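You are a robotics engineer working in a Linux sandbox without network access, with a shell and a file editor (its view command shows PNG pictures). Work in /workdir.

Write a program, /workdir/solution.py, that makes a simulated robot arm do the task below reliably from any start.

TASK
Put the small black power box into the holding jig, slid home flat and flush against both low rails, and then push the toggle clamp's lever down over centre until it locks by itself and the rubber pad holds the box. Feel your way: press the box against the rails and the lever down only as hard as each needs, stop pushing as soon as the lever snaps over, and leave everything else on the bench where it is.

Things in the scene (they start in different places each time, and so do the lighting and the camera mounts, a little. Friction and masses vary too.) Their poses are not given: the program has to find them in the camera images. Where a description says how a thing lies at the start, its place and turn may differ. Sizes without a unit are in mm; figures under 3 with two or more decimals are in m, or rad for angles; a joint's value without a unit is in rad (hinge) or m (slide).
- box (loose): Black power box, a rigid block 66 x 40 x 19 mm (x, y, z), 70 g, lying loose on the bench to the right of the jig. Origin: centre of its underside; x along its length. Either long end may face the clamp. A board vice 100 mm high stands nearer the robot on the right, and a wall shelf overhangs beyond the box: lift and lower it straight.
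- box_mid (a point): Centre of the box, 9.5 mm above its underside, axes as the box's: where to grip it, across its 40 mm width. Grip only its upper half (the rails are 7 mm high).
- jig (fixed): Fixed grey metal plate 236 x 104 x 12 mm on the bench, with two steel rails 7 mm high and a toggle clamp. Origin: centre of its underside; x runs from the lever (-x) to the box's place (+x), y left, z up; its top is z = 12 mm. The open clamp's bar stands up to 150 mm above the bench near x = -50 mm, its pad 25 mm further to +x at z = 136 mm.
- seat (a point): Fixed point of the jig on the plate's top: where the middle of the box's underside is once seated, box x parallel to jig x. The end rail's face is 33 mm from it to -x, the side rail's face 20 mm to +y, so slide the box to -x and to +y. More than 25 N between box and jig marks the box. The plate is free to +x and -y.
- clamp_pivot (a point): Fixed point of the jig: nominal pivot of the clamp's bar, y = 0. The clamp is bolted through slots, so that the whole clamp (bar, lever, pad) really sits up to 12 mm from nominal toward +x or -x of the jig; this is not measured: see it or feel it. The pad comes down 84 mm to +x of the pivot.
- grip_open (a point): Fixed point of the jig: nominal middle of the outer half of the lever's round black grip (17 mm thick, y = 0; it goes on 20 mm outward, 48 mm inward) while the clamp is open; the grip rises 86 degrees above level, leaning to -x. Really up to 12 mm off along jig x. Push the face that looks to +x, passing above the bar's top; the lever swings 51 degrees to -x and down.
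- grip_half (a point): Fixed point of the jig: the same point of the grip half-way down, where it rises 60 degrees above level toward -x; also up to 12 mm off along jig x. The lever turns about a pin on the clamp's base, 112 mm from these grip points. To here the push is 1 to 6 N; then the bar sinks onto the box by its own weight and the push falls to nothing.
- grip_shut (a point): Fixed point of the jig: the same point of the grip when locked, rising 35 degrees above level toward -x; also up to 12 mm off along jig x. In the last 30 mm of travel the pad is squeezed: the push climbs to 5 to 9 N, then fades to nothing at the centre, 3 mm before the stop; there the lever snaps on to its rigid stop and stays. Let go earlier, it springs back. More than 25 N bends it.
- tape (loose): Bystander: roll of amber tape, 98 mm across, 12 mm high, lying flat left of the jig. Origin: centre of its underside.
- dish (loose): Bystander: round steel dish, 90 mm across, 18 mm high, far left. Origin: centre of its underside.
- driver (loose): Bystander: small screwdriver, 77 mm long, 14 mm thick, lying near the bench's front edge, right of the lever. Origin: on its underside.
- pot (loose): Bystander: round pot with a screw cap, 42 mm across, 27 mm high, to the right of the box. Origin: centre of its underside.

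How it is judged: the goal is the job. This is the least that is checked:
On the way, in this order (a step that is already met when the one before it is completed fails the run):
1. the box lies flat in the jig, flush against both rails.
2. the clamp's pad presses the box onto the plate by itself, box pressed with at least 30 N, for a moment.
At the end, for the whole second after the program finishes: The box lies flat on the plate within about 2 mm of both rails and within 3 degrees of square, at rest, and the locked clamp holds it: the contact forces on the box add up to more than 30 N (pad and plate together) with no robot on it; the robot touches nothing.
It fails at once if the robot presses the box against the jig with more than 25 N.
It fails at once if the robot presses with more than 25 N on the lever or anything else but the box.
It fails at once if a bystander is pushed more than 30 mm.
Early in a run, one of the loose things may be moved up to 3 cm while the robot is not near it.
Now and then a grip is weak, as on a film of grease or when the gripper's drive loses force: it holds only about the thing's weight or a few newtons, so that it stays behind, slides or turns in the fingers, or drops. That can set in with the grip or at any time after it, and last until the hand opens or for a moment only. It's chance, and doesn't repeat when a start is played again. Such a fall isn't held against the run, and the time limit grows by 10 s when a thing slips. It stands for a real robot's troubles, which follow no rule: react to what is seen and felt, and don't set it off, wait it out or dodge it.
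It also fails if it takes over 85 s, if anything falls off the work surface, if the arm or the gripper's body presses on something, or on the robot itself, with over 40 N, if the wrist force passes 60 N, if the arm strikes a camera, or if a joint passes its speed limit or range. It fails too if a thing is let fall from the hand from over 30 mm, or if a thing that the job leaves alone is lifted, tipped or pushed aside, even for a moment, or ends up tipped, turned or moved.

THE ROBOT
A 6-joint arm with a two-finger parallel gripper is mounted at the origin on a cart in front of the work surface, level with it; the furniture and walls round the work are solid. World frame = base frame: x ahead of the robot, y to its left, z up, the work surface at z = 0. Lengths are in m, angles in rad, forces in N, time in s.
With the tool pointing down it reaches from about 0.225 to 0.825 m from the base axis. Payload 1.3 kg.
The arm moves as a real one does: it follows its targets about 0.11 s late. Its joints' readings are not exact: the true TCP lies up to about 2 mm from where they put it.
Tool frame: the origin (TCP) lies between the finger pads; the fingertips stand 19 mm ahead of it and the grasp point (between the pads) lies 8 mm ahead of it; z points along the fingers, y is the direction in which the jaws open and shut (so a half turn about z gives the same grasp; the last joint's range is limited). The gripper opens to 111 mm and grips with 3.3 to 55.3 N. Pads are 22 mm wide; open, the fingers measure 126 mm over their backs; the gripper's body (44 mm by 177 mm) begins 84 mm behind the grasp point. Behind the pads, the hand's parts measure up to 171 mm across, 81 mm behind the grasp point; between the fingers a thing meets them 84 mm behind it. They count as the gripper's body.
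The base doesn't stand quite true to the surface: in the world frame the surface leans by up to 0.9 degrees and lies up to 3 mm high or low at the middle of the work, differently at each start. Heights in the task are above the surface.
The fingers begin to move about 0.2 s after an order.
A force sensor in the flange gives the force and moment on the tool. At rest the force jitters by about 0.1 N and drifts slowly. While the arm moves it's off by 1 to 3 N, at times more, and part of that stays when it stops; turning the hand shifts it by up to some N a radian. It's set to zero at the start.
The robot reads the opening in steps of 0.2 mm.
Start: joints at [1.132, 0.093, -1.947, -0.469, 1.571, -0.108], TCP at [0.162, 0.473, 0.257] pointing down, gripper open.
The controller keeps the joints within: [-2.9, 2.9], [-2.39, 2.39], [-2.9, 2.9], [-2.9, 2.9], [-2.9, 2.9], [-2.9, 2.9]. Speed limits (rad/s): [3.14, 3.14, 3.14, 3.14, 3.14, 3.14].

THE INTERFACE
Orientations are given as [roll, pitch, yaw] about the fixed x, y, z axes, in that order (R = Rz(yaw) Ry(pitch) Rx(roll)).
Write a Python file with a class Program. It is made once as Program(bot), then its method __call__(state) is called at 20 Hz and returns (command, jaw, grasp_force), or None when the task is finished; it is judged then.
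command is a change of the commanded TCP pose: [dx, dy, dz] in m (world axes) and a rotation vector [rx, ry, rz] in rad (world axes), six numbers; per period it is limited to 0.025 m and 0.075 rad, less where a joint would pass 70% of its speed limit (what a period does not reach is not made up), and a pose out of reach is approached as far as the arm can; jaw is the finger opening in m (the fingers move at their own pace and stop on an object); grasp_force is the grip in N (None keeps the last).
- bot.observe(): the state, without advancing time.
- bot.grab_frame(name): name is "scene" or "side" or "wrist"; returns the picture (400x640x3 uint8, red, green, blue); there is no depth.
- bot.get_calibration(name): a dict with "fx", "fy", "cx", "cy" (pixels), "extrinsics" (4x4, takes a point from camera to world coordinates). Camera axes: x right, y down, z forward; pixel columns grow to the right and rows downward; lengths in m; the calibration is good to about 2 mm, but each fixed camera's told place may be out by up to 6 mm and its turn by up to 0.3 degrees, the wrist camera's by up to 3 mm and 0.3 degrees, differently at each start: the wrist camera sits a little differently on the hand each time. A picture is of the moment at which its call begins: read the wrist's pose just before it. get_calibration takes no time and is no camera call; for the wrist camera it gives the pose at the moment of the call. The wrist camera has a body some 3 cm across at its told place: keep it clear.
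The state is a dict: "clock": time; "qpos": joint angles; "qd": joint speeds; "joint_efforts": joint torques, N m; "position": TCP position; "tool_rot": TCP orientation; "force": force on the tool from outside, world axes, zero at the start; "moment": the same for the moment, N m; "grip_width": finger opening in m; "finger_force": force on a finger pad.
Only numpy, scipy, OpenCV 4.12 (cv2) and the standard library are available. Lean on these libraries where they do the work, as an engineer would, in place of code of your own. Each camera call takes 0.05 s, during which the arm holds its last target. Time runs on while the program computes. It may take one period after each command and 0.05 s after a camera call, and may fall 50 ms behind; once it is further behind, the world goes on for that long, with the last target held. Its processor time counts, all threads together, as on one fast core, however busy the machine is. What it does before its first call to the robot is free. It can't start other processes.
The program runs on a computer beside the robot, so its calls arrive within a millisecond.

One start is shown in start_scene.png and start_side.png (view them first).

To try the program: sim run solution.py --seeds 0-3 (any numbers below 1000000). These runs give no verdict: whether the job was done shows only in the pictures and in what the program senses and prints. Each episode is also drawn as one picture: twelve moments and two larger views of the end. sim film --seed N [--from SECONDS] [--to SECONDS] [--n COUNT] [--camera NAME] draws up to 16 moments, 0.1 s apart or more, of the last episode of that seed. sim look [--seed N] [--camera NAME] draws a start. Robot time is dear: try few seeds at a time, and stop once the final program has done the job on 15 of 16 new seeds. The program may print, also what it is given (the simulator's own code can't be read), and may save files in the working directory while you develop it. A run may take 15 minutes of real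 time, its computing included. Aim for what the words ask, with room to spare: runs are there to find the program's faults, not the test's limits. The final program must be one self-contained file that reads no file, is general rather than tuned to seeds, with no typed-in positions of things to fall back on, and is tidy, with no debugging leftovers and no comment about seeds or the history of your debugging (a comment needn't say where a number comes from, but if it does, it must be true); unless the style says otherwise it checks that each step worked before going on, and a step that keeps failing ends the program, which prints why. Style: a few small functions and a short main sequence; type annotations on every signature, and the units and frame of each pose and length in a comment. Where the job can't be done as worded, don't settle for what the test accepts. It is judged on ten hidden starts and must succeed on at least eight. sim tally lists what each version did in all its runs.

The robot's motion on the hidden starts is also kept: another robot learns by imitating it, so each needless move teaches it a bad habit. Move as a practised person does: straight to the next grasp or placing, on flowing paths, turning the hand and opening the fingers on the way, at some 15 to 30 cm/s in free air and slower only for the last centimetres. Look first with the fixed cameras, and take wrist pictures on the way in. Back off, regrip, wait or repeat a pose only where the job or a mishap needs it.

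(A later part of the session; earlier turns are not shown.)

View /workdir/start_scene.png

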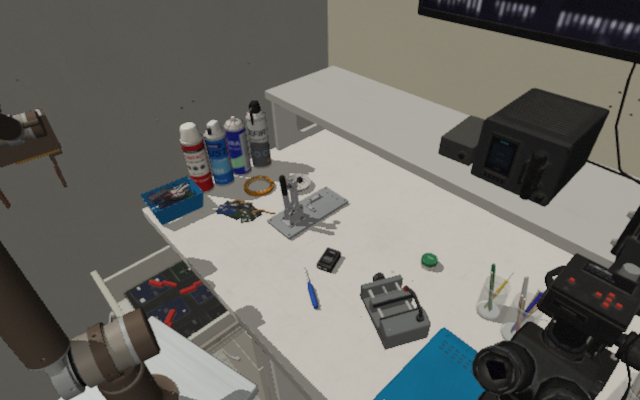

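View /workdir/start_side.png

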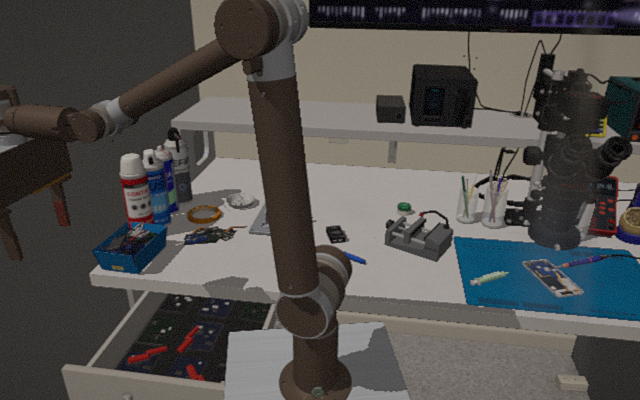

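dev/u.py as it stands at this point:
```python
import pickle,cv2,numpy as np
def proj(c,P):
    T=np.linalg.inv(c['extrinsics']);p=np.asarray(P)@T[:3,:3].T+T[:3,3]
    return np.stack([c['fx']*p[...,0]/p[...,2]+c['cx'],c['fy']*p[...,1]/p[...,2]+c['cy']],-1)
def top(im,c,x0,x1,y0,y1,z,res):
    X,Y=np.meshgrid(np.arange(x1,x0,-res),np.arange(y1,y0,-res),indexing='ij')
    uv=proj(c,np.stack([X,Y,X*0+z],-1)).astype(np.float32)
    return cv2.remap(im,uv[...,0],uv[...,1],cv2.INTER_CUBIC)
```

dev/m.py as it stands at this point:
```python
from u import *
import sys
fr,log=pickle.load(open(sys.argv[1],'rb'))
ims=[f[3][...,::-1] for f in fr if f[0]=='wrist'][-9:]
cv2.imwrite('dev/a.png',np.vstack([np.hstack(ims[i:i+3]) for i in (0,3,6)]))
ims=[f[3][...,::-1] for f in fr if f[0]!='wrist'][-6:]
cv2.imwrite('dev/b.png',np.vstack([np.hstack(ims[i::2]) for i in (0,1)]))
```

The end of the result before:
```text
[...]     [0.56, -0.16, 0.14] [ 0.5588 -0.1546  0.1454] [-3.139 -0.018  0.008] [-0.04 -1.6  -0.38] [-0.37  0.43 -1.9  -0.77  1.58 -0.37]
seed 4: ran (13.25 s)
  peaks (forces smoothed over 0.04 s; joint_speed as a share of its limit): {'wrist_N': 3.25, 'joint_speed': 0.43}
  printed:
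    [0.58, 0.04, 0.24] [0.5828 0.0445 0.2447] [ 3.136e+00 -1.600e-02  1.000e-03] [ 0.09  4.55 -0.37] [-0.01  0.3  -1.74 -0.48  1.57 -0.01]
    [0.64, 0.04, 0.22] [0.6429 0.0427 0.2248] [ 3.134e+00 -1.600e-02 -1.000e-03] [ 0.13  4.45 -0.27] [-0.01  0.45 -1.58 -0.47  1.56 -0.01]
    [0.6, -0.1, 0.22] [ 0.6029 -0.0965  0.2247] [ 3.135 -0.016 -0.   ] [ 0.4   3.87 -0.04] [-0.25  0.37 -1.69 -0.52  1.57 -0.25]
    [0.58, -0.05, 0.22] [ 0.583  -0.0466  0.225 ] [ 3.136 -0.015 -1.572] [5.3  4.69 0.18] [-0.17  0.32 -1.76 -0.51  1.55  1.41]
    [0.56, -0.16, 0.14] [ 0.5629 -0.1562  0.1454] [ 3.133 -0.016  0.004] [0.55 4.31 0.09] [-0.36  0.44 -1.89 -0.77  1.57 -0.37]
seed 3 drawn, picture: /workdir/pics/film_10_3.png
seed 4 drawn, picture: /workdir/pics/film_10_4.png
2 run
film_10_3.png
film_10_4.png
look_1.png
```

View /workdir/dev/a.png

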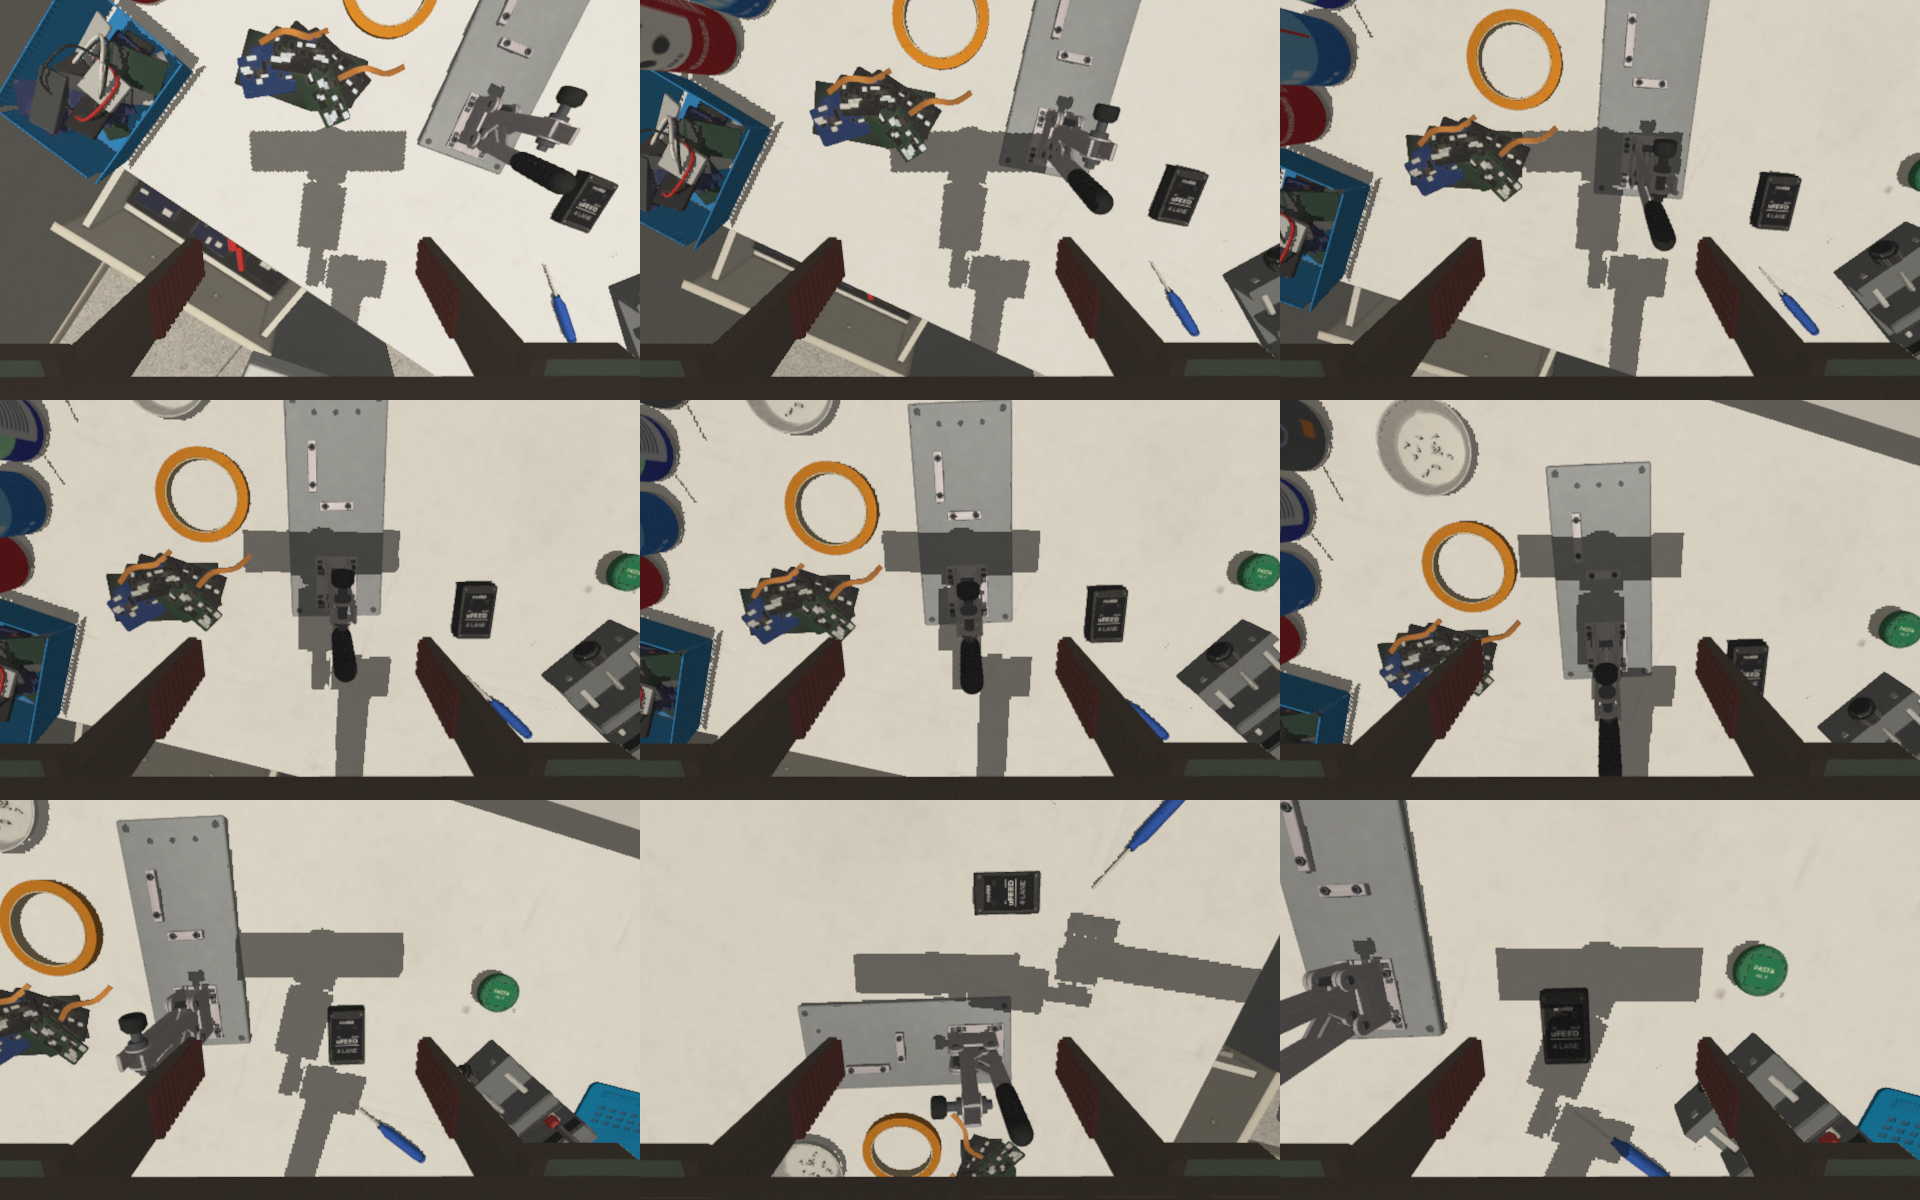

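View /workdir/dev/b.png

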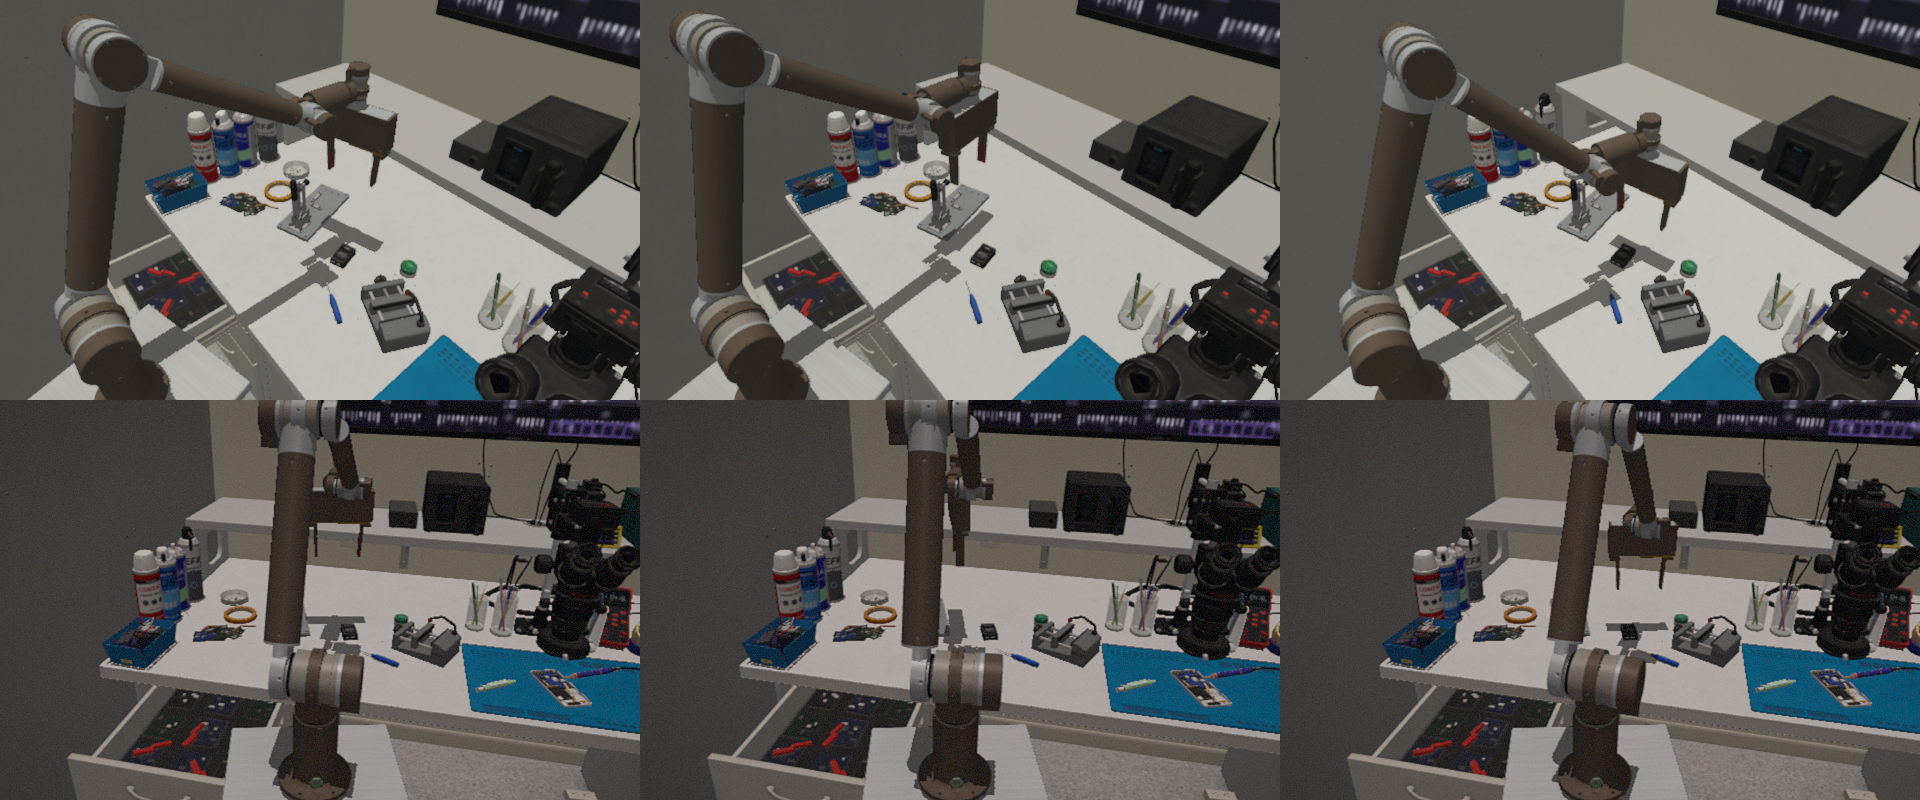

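```bash
cd /workdir; cat > dev/m.py <<'E'
from u import *
import sys
np.set_printoptions(precision=4,suppress=True,linewidth=150)
fr,log=pickle.load(open('dev/fly_0.pkl','rb'))
w=[f for f in fr if f[0]=='wrist']
print(len(w))
ims=[top(f[3],f[2],.49,.78,-.03,.12,.012,.0003)[...,::-1] for f in [w[-6],w[-5],w[-3],w[-2]]]
cv2.imwrite('dev/a.png',np.hstack(ims))
ims=[cv2.resize(w[-2][3][180:360,140:420,::-1],None,fx=4,fy=4,interpolation=cv2.INTER_CUBIC),cv2.resize(w[-9][3][20:200,400:600,::-1],None,fx=4,fy=4,interpolation=cv2.INTER_CUBIC)]
cv2.imwrite('dev/b.png',np.hstack(ims))
for s in log[::2]: print('%.2f'%s['clock'],s['position'],s['tool_rot'],s['force'].round(2),s['moment'].round(3))
E
python3 dev/m.py
```

View /workdir/dev/a.png

View /workdir/dev/b.png

```text
10
0.00 [0.1636 0.4676 0.2528] [3.1376 0.0171 1.2357] [0. 0. 0.] [-0.01   0.002  0.007]
0.15 [0.1636 0.4676 0.2529] [3.1375 0.017  1.2357] [-0.11  0.   -0.11] [ 0.006  0.01  -0.003]
0.25 [0.1633 0.4679 0.254 ] [-3.1407  0.0137  1.2343] [-0.73  0.23 -0.69] [-0.007  0.014 -0.001]
0.35 [0.1654 0.4674 0.2567] [-3.1357  0.004   1.2267] [-0.27  0.1  -0.54] [ 0.006 -0.005  0.014]
0.45 [0.17   0.4623 0.2567] [-3.1371  0.0027  1.2128] [-0.64  0.02 -0.58] [ 0.003  0.032 -0.004]
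0.55 [0.1767 0.4551 0.2567] [-3.1375  0.0009  1.1926] [-0.12  0.48  0.38] [-0.007  0.024  0.004]
0.65 [0.188  0.4449 0.2566] [-3.1401 -0.0002  1.1615] [0.11 0.23 0.01] [-0.004 -0.004  0.01 ]
0.75 [0.2001 0.4332 0.2563] [-3.1406 -0.0008  1.1267] [-0.23  0.24 -0.03] [-0.005  0.003  0.009]
0.85 [0.213  0.4201 0.2559] [-3.1406 -0.0015  1.0884] [-0.15  1.67 -0.9 ] [-0.003  0.007  0.002]
0.95 [0.2272 0.4057 0.2556] [-3.1407 -0.0023  1.0457] [ 0.05  0.12 -0.5 ] [-0.021  0.015  0.008]
1.05 [0.2425 0.3901 0.2552] [-3.1408 -0.0031  0.9996] [-0.19  0.48 -1.56] [-0.007  0.009 -0.009]
1.15 [0.2588 0.3734 0.2547] [-3.1409 -0.004   0.9512] [-0.44  0.09 -0.56] [-0.032  0.002 -0.013]
1.25 [0.2761 0.3558 0.2542] [-3.141  -0.0049  0.9001] [-0.38 -0.57  0.22] [-0.02   0.011  0.013]
1.35 [0.2941 0.3374 0.2537] [-3.1411 -0.0058  0.8468] [-0.27 -0.95  0.94] [-0.028  0.022 -0.009]
1.45 [0.3127 0.3184 0.2532] [-3.1413 -0.0067  0.7917] [ 1.24 -0.84  0.08] [-0.02   0.009 -0.018]
1.55 [0.3316 0.2988 0.253 ] [-3.1416 -0.0081  0.7352] [ 0.5  -1.87 -0.8 ] [-0.025  0.008 -0.008]
1.65 [0.3501 0.2784 0.2537] [ 3.141  -0.0123  0.6778] [-0.89 -0.71  0.52] [-0.042  0.012 -0.004]
1.75 [0.3673 0.2572 0.251 ] [ 3.1409 -0.0081  0.6201] [ 0.59 -1.59  0.25] [-0.053  0.019  0.006]
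1.85 [0.3863 0.2372 0.2502] [ 3.1407 -0.0084  0.5622] [ 0.05 -2.09  0.08] [-0.004 -0.001  0.006]
2.00 [0.4098 0.2111 0.2497] [ 3.14   -0.0093  0.4848] [-0.76 -0.99  0.3 ] [-0.041  0.066  0.002]
2.10 [0.4237 0.2004 0.2492] [-3.1315 -0.0113  0.4492] [-2.73  2.82  0.14] [0.5   0.228 0.009]
2.20 [0.4437 0.1776 0.2488] [ 3.1391 -0.0107  0.3911] [ 0.35 -0.43 -0.41] [-0.024  0.01  -0.006]
2.35 [0.4641 0.1583 0.2483] [-3.1331 -0.0132  0.3252] [ 0.2   1.51 -0.12] [ 0.257  0.072 -0.004]
2.45 [0.4789 0.1449 0.248 ] [ 3.1403 -0.0132  0.2948] [ 0.07 -1.54  0.38] [-0.026 -0.02  -0.014]
2.55 [0.4961 0.126  0.2477] [-3.1353 -0.0161  0.2388] [-0.63 -0.94  0.16] [ 0.077  0.019 -0.008]
2.70 [0.5138 0.1091 0.2476] [-3.1399 -0.0177  0.1887] [ 0.04 -1.22 -1.14] [-0.029  0.052 -0.028]
2.80 [0.526  0.1024 0.2469] [-3.132  -0.0177  0.162 ] [ 0.08 -1.2  -0.72] [ 0.028  0.034 -0.001]
2.90 [0.5401 0.083  0.2462] [ 3.1391 -0.0166  0.1171] [-0.32 -1.34 -1.38] [-0.029 -0.    -0.02 ]
3.05 [0.5528 0.0699 0.2454] [ 3.1414 -0.0161  0.0767] [-0.3  -1.87 -0.18] [-0.031  0.021 -0.005]
3.15 [0.5605 0.0701 0.2452] [-3.1244 -0.0171  0.0623] [-0.54  2.2  -0.25] [ 0.362  0.025 -0.018]
3.25 [0.5684 0.056  0.2449] [-3.1398 -0.0167  0.0352] [ 0.56 -1.99 -0.8 ] [-0.028 -0.002 -0.004]
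3.40 [0.5749 0.0472 0.2446] [-3.133  -0.0168  0.0098] [-0.24 -2.17 -0.48] [-0.048  0.008 -0.025]
3.50 [0.5773 0.0464 0.2446] [ 3.1397 -0.0169  0.0093] [ 0.28 -2.64 -0.28] [-0.15   0.015 -0.023]
3.60 [0.5784 0.0485 0.2446] [-3.1308 -0.0172  0.0073] [-0.15 -1.37 -0.23] [-0.009 -0.012 -0.009]
3.70 [0.5786 0.0465 0.2447] [-3.1387 -0.0171  0.0065] [-0.05 -1.83 -0.55] [-0.031 -0.002 -0.023]
3.80 [0.5787 0.046  0.2447] [-3.1392 -0.0172  0.0058] [ 0.12 -1.45 -0.41] [-0.035  0.019 -0.014]
3.90 [0.5787 0.0455 0.2447] [-3.1392 -0.0171  0.005 ] [ 0.05 -1.5  -0.25] [-0.026  0.021 -0.011]
4.15 [0.5791 0.0452 0.2446] [-3.1384 -0.0172  0.004 ] [-0.   -1.55 -0.48] [-0.025  0.025 -0.013]
4.25 [0.5823 0.0452 0.2438] [-3.1381 -0.0174  0.0041] [-0.16 -1.67 -0.13] [-0.024  0.049 -0.005]
4.35 [0.589  0.0451 0.2413] [-3.138  -0.0167  0.0041] [-0.48 -2.29 -0.47] [-0.02   0.035 -0.008]
4.45 [0.5985 0.045  0.238 ] [-3.1378 -0.0165  0.0041] [-0.57 -1.71  0.38] [-0.027  0.017 -0.012]
4.55 [0.6095 0.0448 0.2343] [-3.1378 -0.0172  0.0037] [ 0.05 -1.06 -0.05] [-0.028  0.012 -0.013]
4.65 [0.6203 0.0446 0.2307] [-3.1377 -0.0169  0.0033] [ 0.11 -1.41 -0.08] [-0.032  0.01   0.004]
4.75 [0.6295 0.0445 0.2274] [-3.1377 -0.0166  0.0031] [ 0.56 -1.65 -0.43] [-0.033 -0.002 -0.008]
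4.85 [0.6358 0.0444 0.2252] [-3.1377 -0.0165  0.0031] [ 0.21 -1.16 -0.89] [-0.019 -0.012 -0.005]
4.95 [0.6383 0.0443 0.2245] [-3.1377 -0.0166  0.0028] [-0.35 -1.7  -0.41] [-0.034  0.009 -0.014]
5.05 [0.6389 0.0444 0.2248] [-3.1377 -0.0174  0.0028] [ 0.09 -1.81 -0.58] [-0.039  0.006 -0.021]
5.15 [0.6389 0.0444 0.2249] [-3.1377 -0.0175  0.0028] [ 0.12 -1.74 -0.61] [-0.026  0.007 -0.027]
5.25 [0.6389 0.0444 0.2248] [-3.1377 -0.0175  0.0028] [ 0.04 -1.69 -0.55] [-0.033  0.021 -0.019]
5.40 [0.6389 0.0443 0.2248] [-3.1377 -0.0174  0.0028] [ 0.11 -1.72 -0.42] [-0.023  0.014 -0.01 ]
5.50 [0.6389 0.0444 0.2248] [-3.1349 -0.0176  0.0098] [ 0.12 -1.3  -0.6 ] [-0.044  0.013 -0.029]
5.60 [0.636  0.0348 0.222 ] [-3.1291 -0.0123  0.0102] [ 0.53 -0.43 -0.7 ] [ 0.092 -0.    -0.009]
5.70 [0.6311 0.0166 0.2216] [-3.1342 -0.0119  0.008 ] [-0.06 -0.38  0.25] [-0.021  0.006  0.002]
5.80 [ 0.6257 -0.0033  0.2231] [-3.1335 -0.0149  0.006 ] [ 0.12 -1.5  -0.62] [-0.039  0.003 -0.008]
5.90 [ 0.6197 -0.0247  0.2234] [-3.1346 -0.0151  0.0047] [-0.9  -0.99 -0.37] [-0.039  0.015  0.002]
6.00 [ 0.6138 -0.0459  0.2236] [-3.1361 -0.0151  0.0039] [-0.83 -1.54 -0.84] [-0.031  0.001 -0.002]
6.10 [ 0.6081 -0.0665  0.2236] [ 3.1411 -0.0141  0.0026] [ 0.54 -2.18 -0.25] [-0.032  0.024 -0.002]
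6.20 [ 0.603  -0.0848  0.2238] [ 3.1402 -0.0142 -0.0022] [-0.15 -2.49 -0.17] [-0.037  0.018 -0.008]
6.30 [ 0.5995 -0.0969  0.2241] [ 3.1403 -0.0148 -0.0059] [ 0.14 -2.68 -0.07] [-0.109 -0.    -0.012]
6.40 [ 0.599  -0.0963  0.2244] [-3.1349 -0.0173 -0.0008] [ 0.51 -1.36 -0.5 ] [-0.032  0.011  0.003]
6.50 [ 0.5987 -0.0963  0.2246] [-3.136  -0.0173  0.001 ] [ 0.28 -1.34 -0.25] [-0.022  0.022 -0.008]
6.60 [ 0.5987 -0.0962  0.2246] [-3.1361 -0.0174  0.0014] [ 0.25 -1.39  0.06] [-0.017  0.019 -0.013]
6.70 [ 0.5986 -0.0963  0.2247] [-3.1366 -0.0174  0.0014] [ 0.2  -1.5   0.08] [-0.039  0.021 -0.009]
6.95 [ 0.5987 -0.0953  0.2247] [-3.138  -0.017   0.0031] [ 0.01 -1.45 -0.44] [-0.044  0.013 -0.021]
7.05 [ 0.5985 -0.0945  0.2247] [-3.1378 -0.0171 -0.0116] [ 0.51 -1.85 -0.13] [-0.032  0.007 -0.011]
7.15 [ 0.5982 -0.0933  0.2247] [-3.1378 -0.0171 -0.0447] [ 0.94 -1.81 -1.06] [-0.023  0.006 -0.003]
7.25 [ 0.5975 -0.0916  0.2247] [-3.1378 -0.0171 -0.0959] [ 0.54 -2.08 -0.39] [-0.034  0.001 -0.022]
7.35 [ 0.5966 -0.0894  0.2247] [-3.1378 -0.0171 -0.1637] [-0.07 -2.13 -0.33] [-0.044 -0.014 -0.019]
7.45 [ 0.5956 -0.0868  0.2247] [-3.1378 -0.0172 -0.2454] [-0.03 -1.97 -0.14] [-0.04   0.017  0.004]
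7.55 [ 0.5944 -0.0838  0.2247] [-3.1378 -0.0172 -0.339 ] [ 0.41 -2.61 -1.  ] [-0.037  0.013 -0.014]
7.65 [ 0.5931 -0.0805  0.2248] [-3.1377 -0.0173 -0.4423] [-0.24 -2.75 -0.07] [-0.034  0.007 -0.013]
7.75 [ 0.5917 -0.0769  0.2248] [-3.1377 -0.0173 -0.5536] [-0.49 -2.4  -0.47] [-0.02   0.013 -0.017]
7.85 [ 0.5903 -0.0733  0.2248] [-3.1374 -0.0172 -0.6705] [-0.73 -3.73  0.1 ] [-0.042  0.024 -0.039]
7.95 [ 0.5888 -0.0691  0.2248] [-3.1358 -0.0162 -0.7874] [-0.82 -2.42  0.29] [-0.047  0.013 -0.004]
8.05 [ 0.5875 -0.0646  0.2248] [-3.133  -0.0135 -0.9043] [-0.4  -3.17 -0.13] [-0.037  0.031 -0.017]
8.15 [ 0.5862 -0.0604  0.2249] [-3.1318 -0.0113 -1.0184] [-0.73 -2.89 -0.15] [-0.04   0.037 -0.011]
8.25 [ 0.5848 -0.0568  0.2249] [-3.1321 -0.0108 -1.1279] [-1.42 -2.25 -0.44] [-0.055  0.027 -0.007]
8.35 [ 0.5836 -0.0536  0.2251] [-3.1322 -0.0106 -1.2302] [-0.61 -2.76  0.01] [-0.048  0.008 -0.026]
8.45 [ 0.5826 -0.0506  0.2252] [-3.1322 -0.0104 -1.3232] [-1.25 -2.84 -0.27] [-0.036  0.022 -0.022]
8.55 [ 0.5817 -0.0481  0.2253] [-3.1319 -0.0103 -1.4044] [-0.93 -2.83 -0.56] [-0.038  0.029  0.001]
8.65 [ 0.581  -0.0458  0.2255] [-3.1316 -0.0101 -1.4712] [-1.13 -2.27  0.08] [-0.038  0.008 -0.003]
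8.75 [ 0.5805 -0.044   0.2256] [-3.1314 -0.0099 -1.5211] [-1.66 -2.34 -0.6 ] [-0.025  0.017 -0.01 ]
8.85 [ 0.5802 -0.0427  0.2257] [-3.1313 -0.0104 -1.5515] [-1.61 -2.6  -0.43] [-0.029  0.025 -0.012]
8.95 [ 0.5798 -0.0421  0.2254] [-3.1333 -0.0127 -1.5616] [-1.54 -2.52 -0.25] [-0.017  0.031 -0.   ]
9.05 [ 0.5795 -0.0418  0.2252] [-3.1348 -0.0142 -1.5625] [-1.51 -2.25 -0.57] [-0.021  0.032 -0.014]
9.15 [ 0.5793 -0.0418  0.225 ] [-3.1358 -0.0153 -1.5623] [-1.45 -2.65 -0.32] [-0.021  0.038 -0.018]
9.25 [ 0.5792 -0.042   0.225 ] [-3.1362 -0.016  -1.5623] [-1.76 -2.51 -0.22] [-0.026  0.028 -0.   ]
9.50 [ 0.579  -0.043   0.2249] [-3.1369 -0.0168 -1.562 ] [-1.41 -2.76  0.09] [-0.025  0.022 -0.017]
9.60 [ 0.5783 -0.0441  0.2242] [-3.1386 -0.0166 -1.5471] [-1.58 -2.51  0.25] [-0.029  0.006 -0.017]
9.70 [ 0.5774 -0.0458  0.2229] [-3.1393 -0.0163 -1.513 ] [-1.69 -2.23 -0.1 ] [ 0.003  0.019 -0.004]
9.80 [ 0.5768 -0.0501  0.2217] [-3.1369 -0.0178 -1.4625] [-1.68 -2.04  0.11] [-0.017  0.024 -0.012]
9.90 [ 0.5758 -0.055   0.2202] [-3.1342 -0.0196 -1.3948] [-1.26 -2.66  0.34] [-0.032  0.018 -0.013]
10.00 [ 0.575  -0.0609  0.2173] [-3.1322 -0.0212 -1.3131] [-1.21 -2.4  -0.77] [-0.001  0.021 -0.015]
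10.10 [ 0.5737 -0.0674  0.2125] [-3.133  -0.0215 -1.2196] [-0.69 -1.87 -0.26] [-0.022  0.023 -0.006]
10.20 [ 0.5725 -0.0747  0.2073] [-3.1334 -0.0222 -1.1163] [-1.36 -2.18  0.14] [-0.026  0.018 -0.008]
10.30 [ 0.5712 -0.0824  0.2016] [-3.1343 -0.0226 -1.0051] [-1.36 -3.05  0.5 ] [-0.018  0.029 -0.01 ]
10.40 [ 0.5698 -0.0905  0.1958] [-3.1351 -0.023  -0.888 ] [-0.77 -1.63 -0.65] [-0.037  0.025 -0.022]
10.50 [ 0.5684 -0.0988  0.1898] [-3.136  -0.0233 -0.7673] [-1.61 -2.26  0.69] [-0.05   0.02  -0.024]
10.60 [ 0.5669 -0.107   0.1838] [-3.137  -0.0235 -0.646 ] [-0.43 -2.71 -0.29] [-0.037  0.018  0.002]
10.70 [ 0.5656 -0.115   0.178 ] [-3.1379 -0.0235 -0.5298] [ 0.17 -2.23 -0.44] [-0.034  0.025 -0.01 ]
10.80 [ 0.5642 -0.1228  0.1724] [-3.1387 -0.0234 -0.4201] [-0.6  -1.71 -0.25] [-0.024  0.022 -0.022]
10.90 [ 0.5629 -0.13    0.1671] [-3.1395 -0.0232 -0.3176] [-0.47 -2.35 -0.47] [-0.038  0.021 -0.005]
11.00 [ 0.5618 -0.1366  0.1624] [-3.1402 -0.023  -0.2248] [ 0.91 -2.2  -0.46] [-0.03   0.009 -0.003]
11.10 [ 0.5608 -0.1423  0.1583] [-3.1407 -0.0227 -0.1437] [ 0.36 -1.69 -0.38] [-0.04   0.006 -0.016]
11.20 [ 0.56   -0.1471  0.1548] [-3.1411 -0.0224 -0.0768] [ 0.44 -1.   -0.13] [-0.048  0.007 -0.006]
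11.30 [ 0.5593 -0.1506  0.1522] [-3.1415 -0.0222 -0.0264] [ 0.08 -1.99 -1.  ] [-0.045  0.019 -0.003]
11.40 [ 0.5589 -0.1531  0.1506] [ 3.1405 -0.0218  0.0039] [ 0.15 -1.47 -0.64] [-0.03   0.007 -0.01 ]
11.50 [ 0.5589 -0.1543  0.1491] [ 3.1402 -0.0211  0.0114] [-0.01 -1.45 -0.49] [-0.035  0.026 -0.017]
11.60 [ 0.5588 -0.1544  0.1473] [-3.1409 -0.0194  0.0113] [ 0.12 -1.76 -0.34] [-0.027  0.01  -0.012]
11.70 [ 0.5588 -0.1545  0.1461] [-3.1397 -0.0183  0.01  ] [ 0.12 -1.73 -0.17] [-0.031  0.027 -0.014]
11.80 [ 0.5588 -0.1546  0.1454] [-3.1388 -0.0175  0.008 ] [-0.04 -1.6  -0.38] [-0.02   0.012 -0.027]
```

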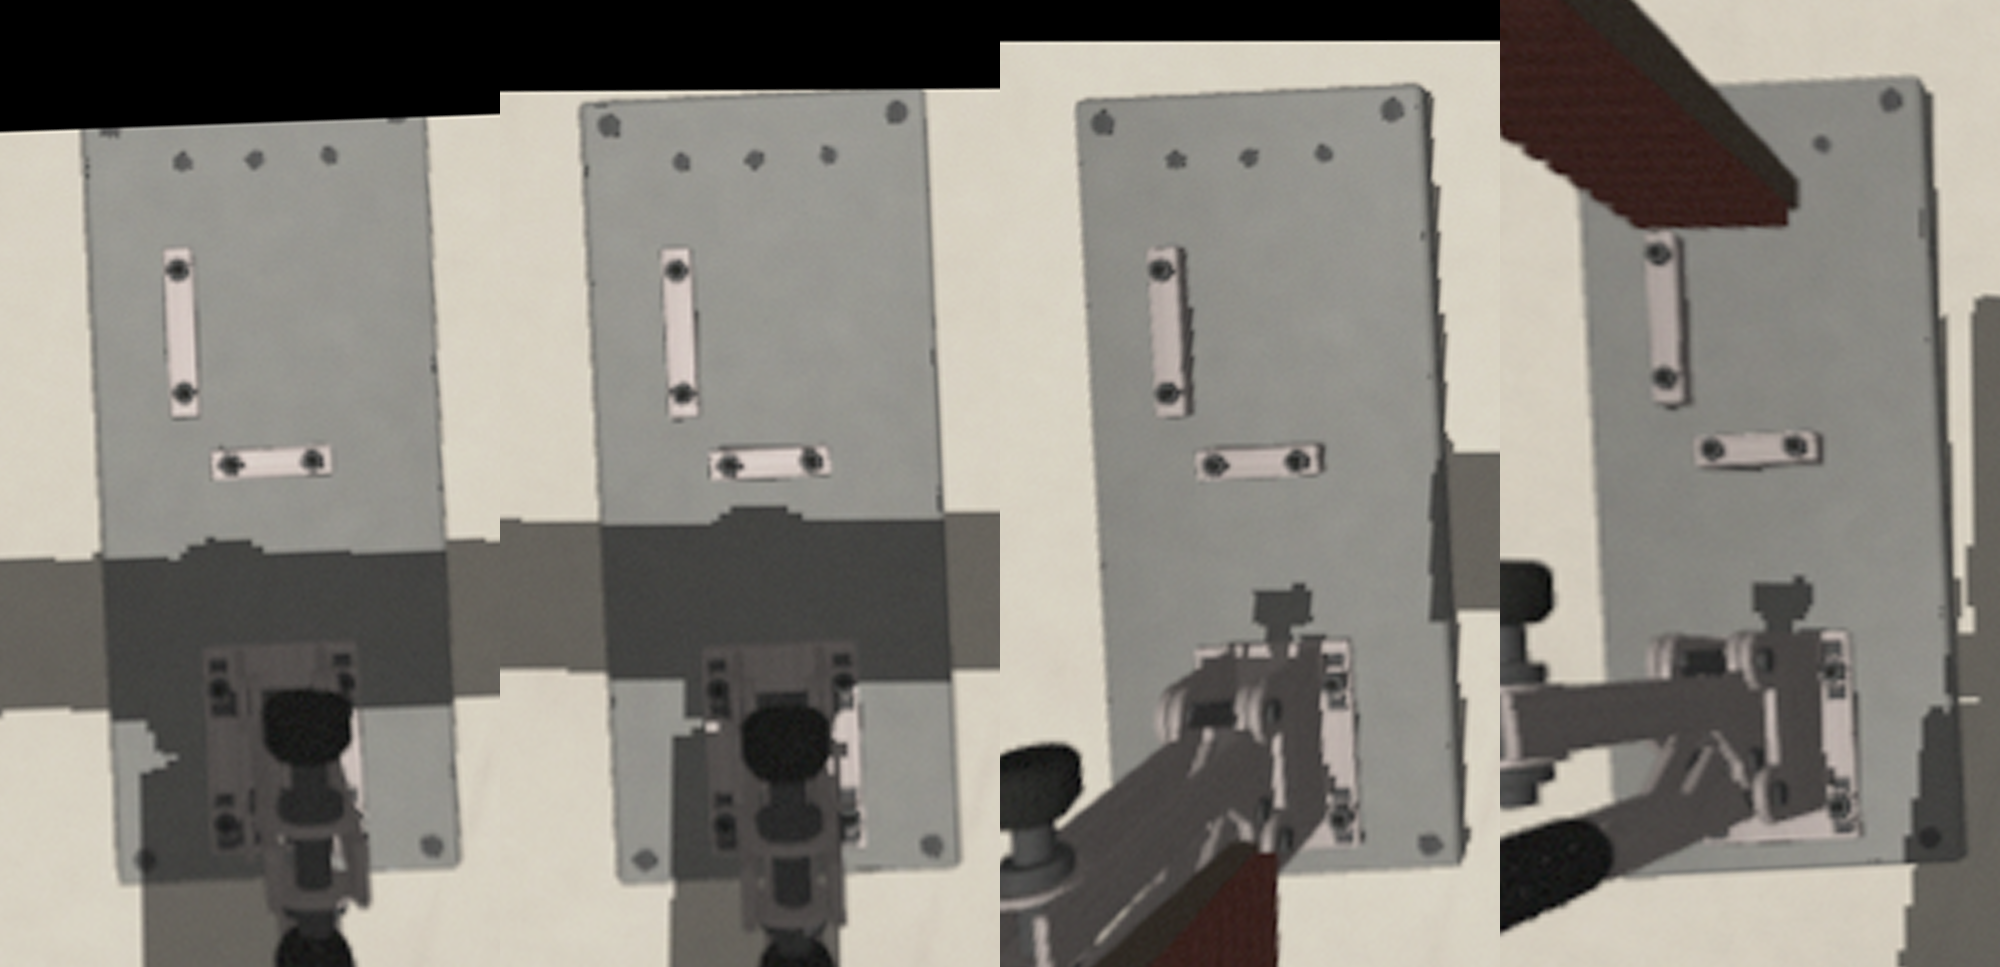

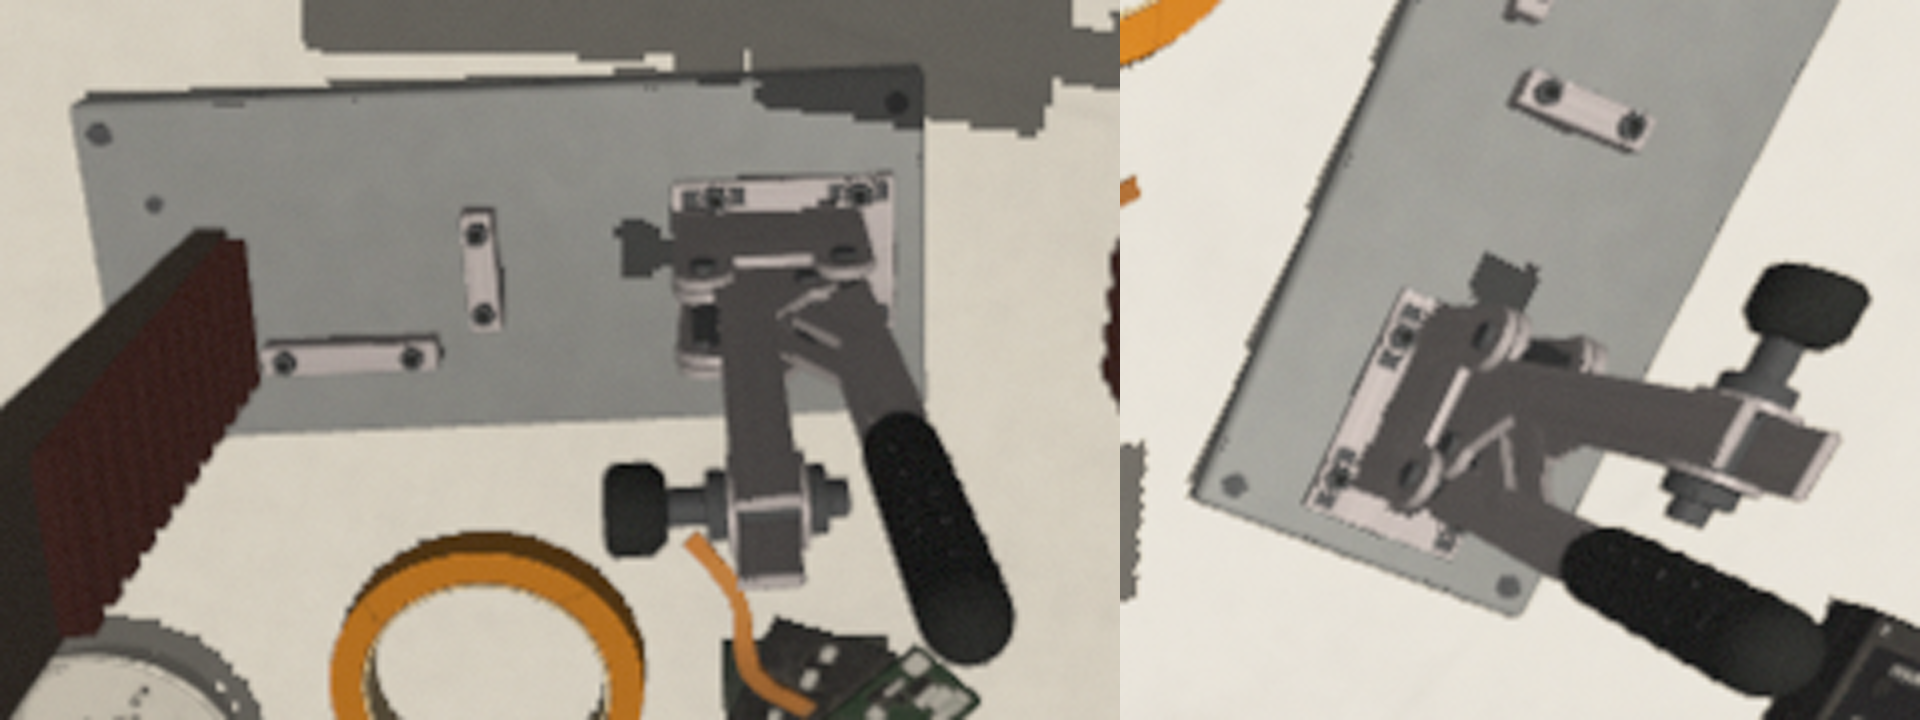

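```bash
cd /workdir; cat > dev/m.py <<'E'
from u import *
np.set_printoptions(precision=4,suppress=True,linewidth=150)
fr,log=pickle.load(open('dev/fly_0.pkl','rb'))
sc=[f for f in fr if f[0]=='scene'];sd=[f for f in fr if f[0]=='side']
def z(im,x,y,w,h,k): return cv2.resize(im[y:y+h,x:x+w,::-1],None,fx=k,fy=k,interpolation=cv2.INTER_CUBIC)
f=sc[-1]; p=f[1]['position']; im=z(f[3],250,90,200,270,4)
r=np.array([p[0],p[1],0]);r/=np.linalg.norm(r)
for a in np.arange(0,.26,.05):
  for h in np.arange(0,.26,.05):
    u=(proj(f[2],p-r*a+[0,0,h])-[250,90]+.5)*4
    cv2.circle(im,(int(u[0]),int(u[1])),3,(0,0,255),-1)
cv2.imwrite('dev/a.png',np.hstack([im,z(sd[-1][3],280,30,200,270,4)]))
ims=[]
for n in range(8):
    d=pickle.load(open(f'dev/start_{n}.pkl','rb'))
    ims.append(np.hstack([z(d['wrist'],140,225,80,120,3),z(d['wrist'],400,225,80,120,3)]))
w=[f for f in fr if f[0]=='wrist']
big=np.hstack([z(w[-5][3],60,220,160,160,6),z(w[-5][3],400,220,160,160,6)])
cv2.imwrite('dev/b.png',np.vstack([np.hstack(ims[:4]),np.hstack(ims[4:]),big]))
E
python3 dev/m.py
```

View /workdir/dev/a.png

View /workdir/dev/b.png

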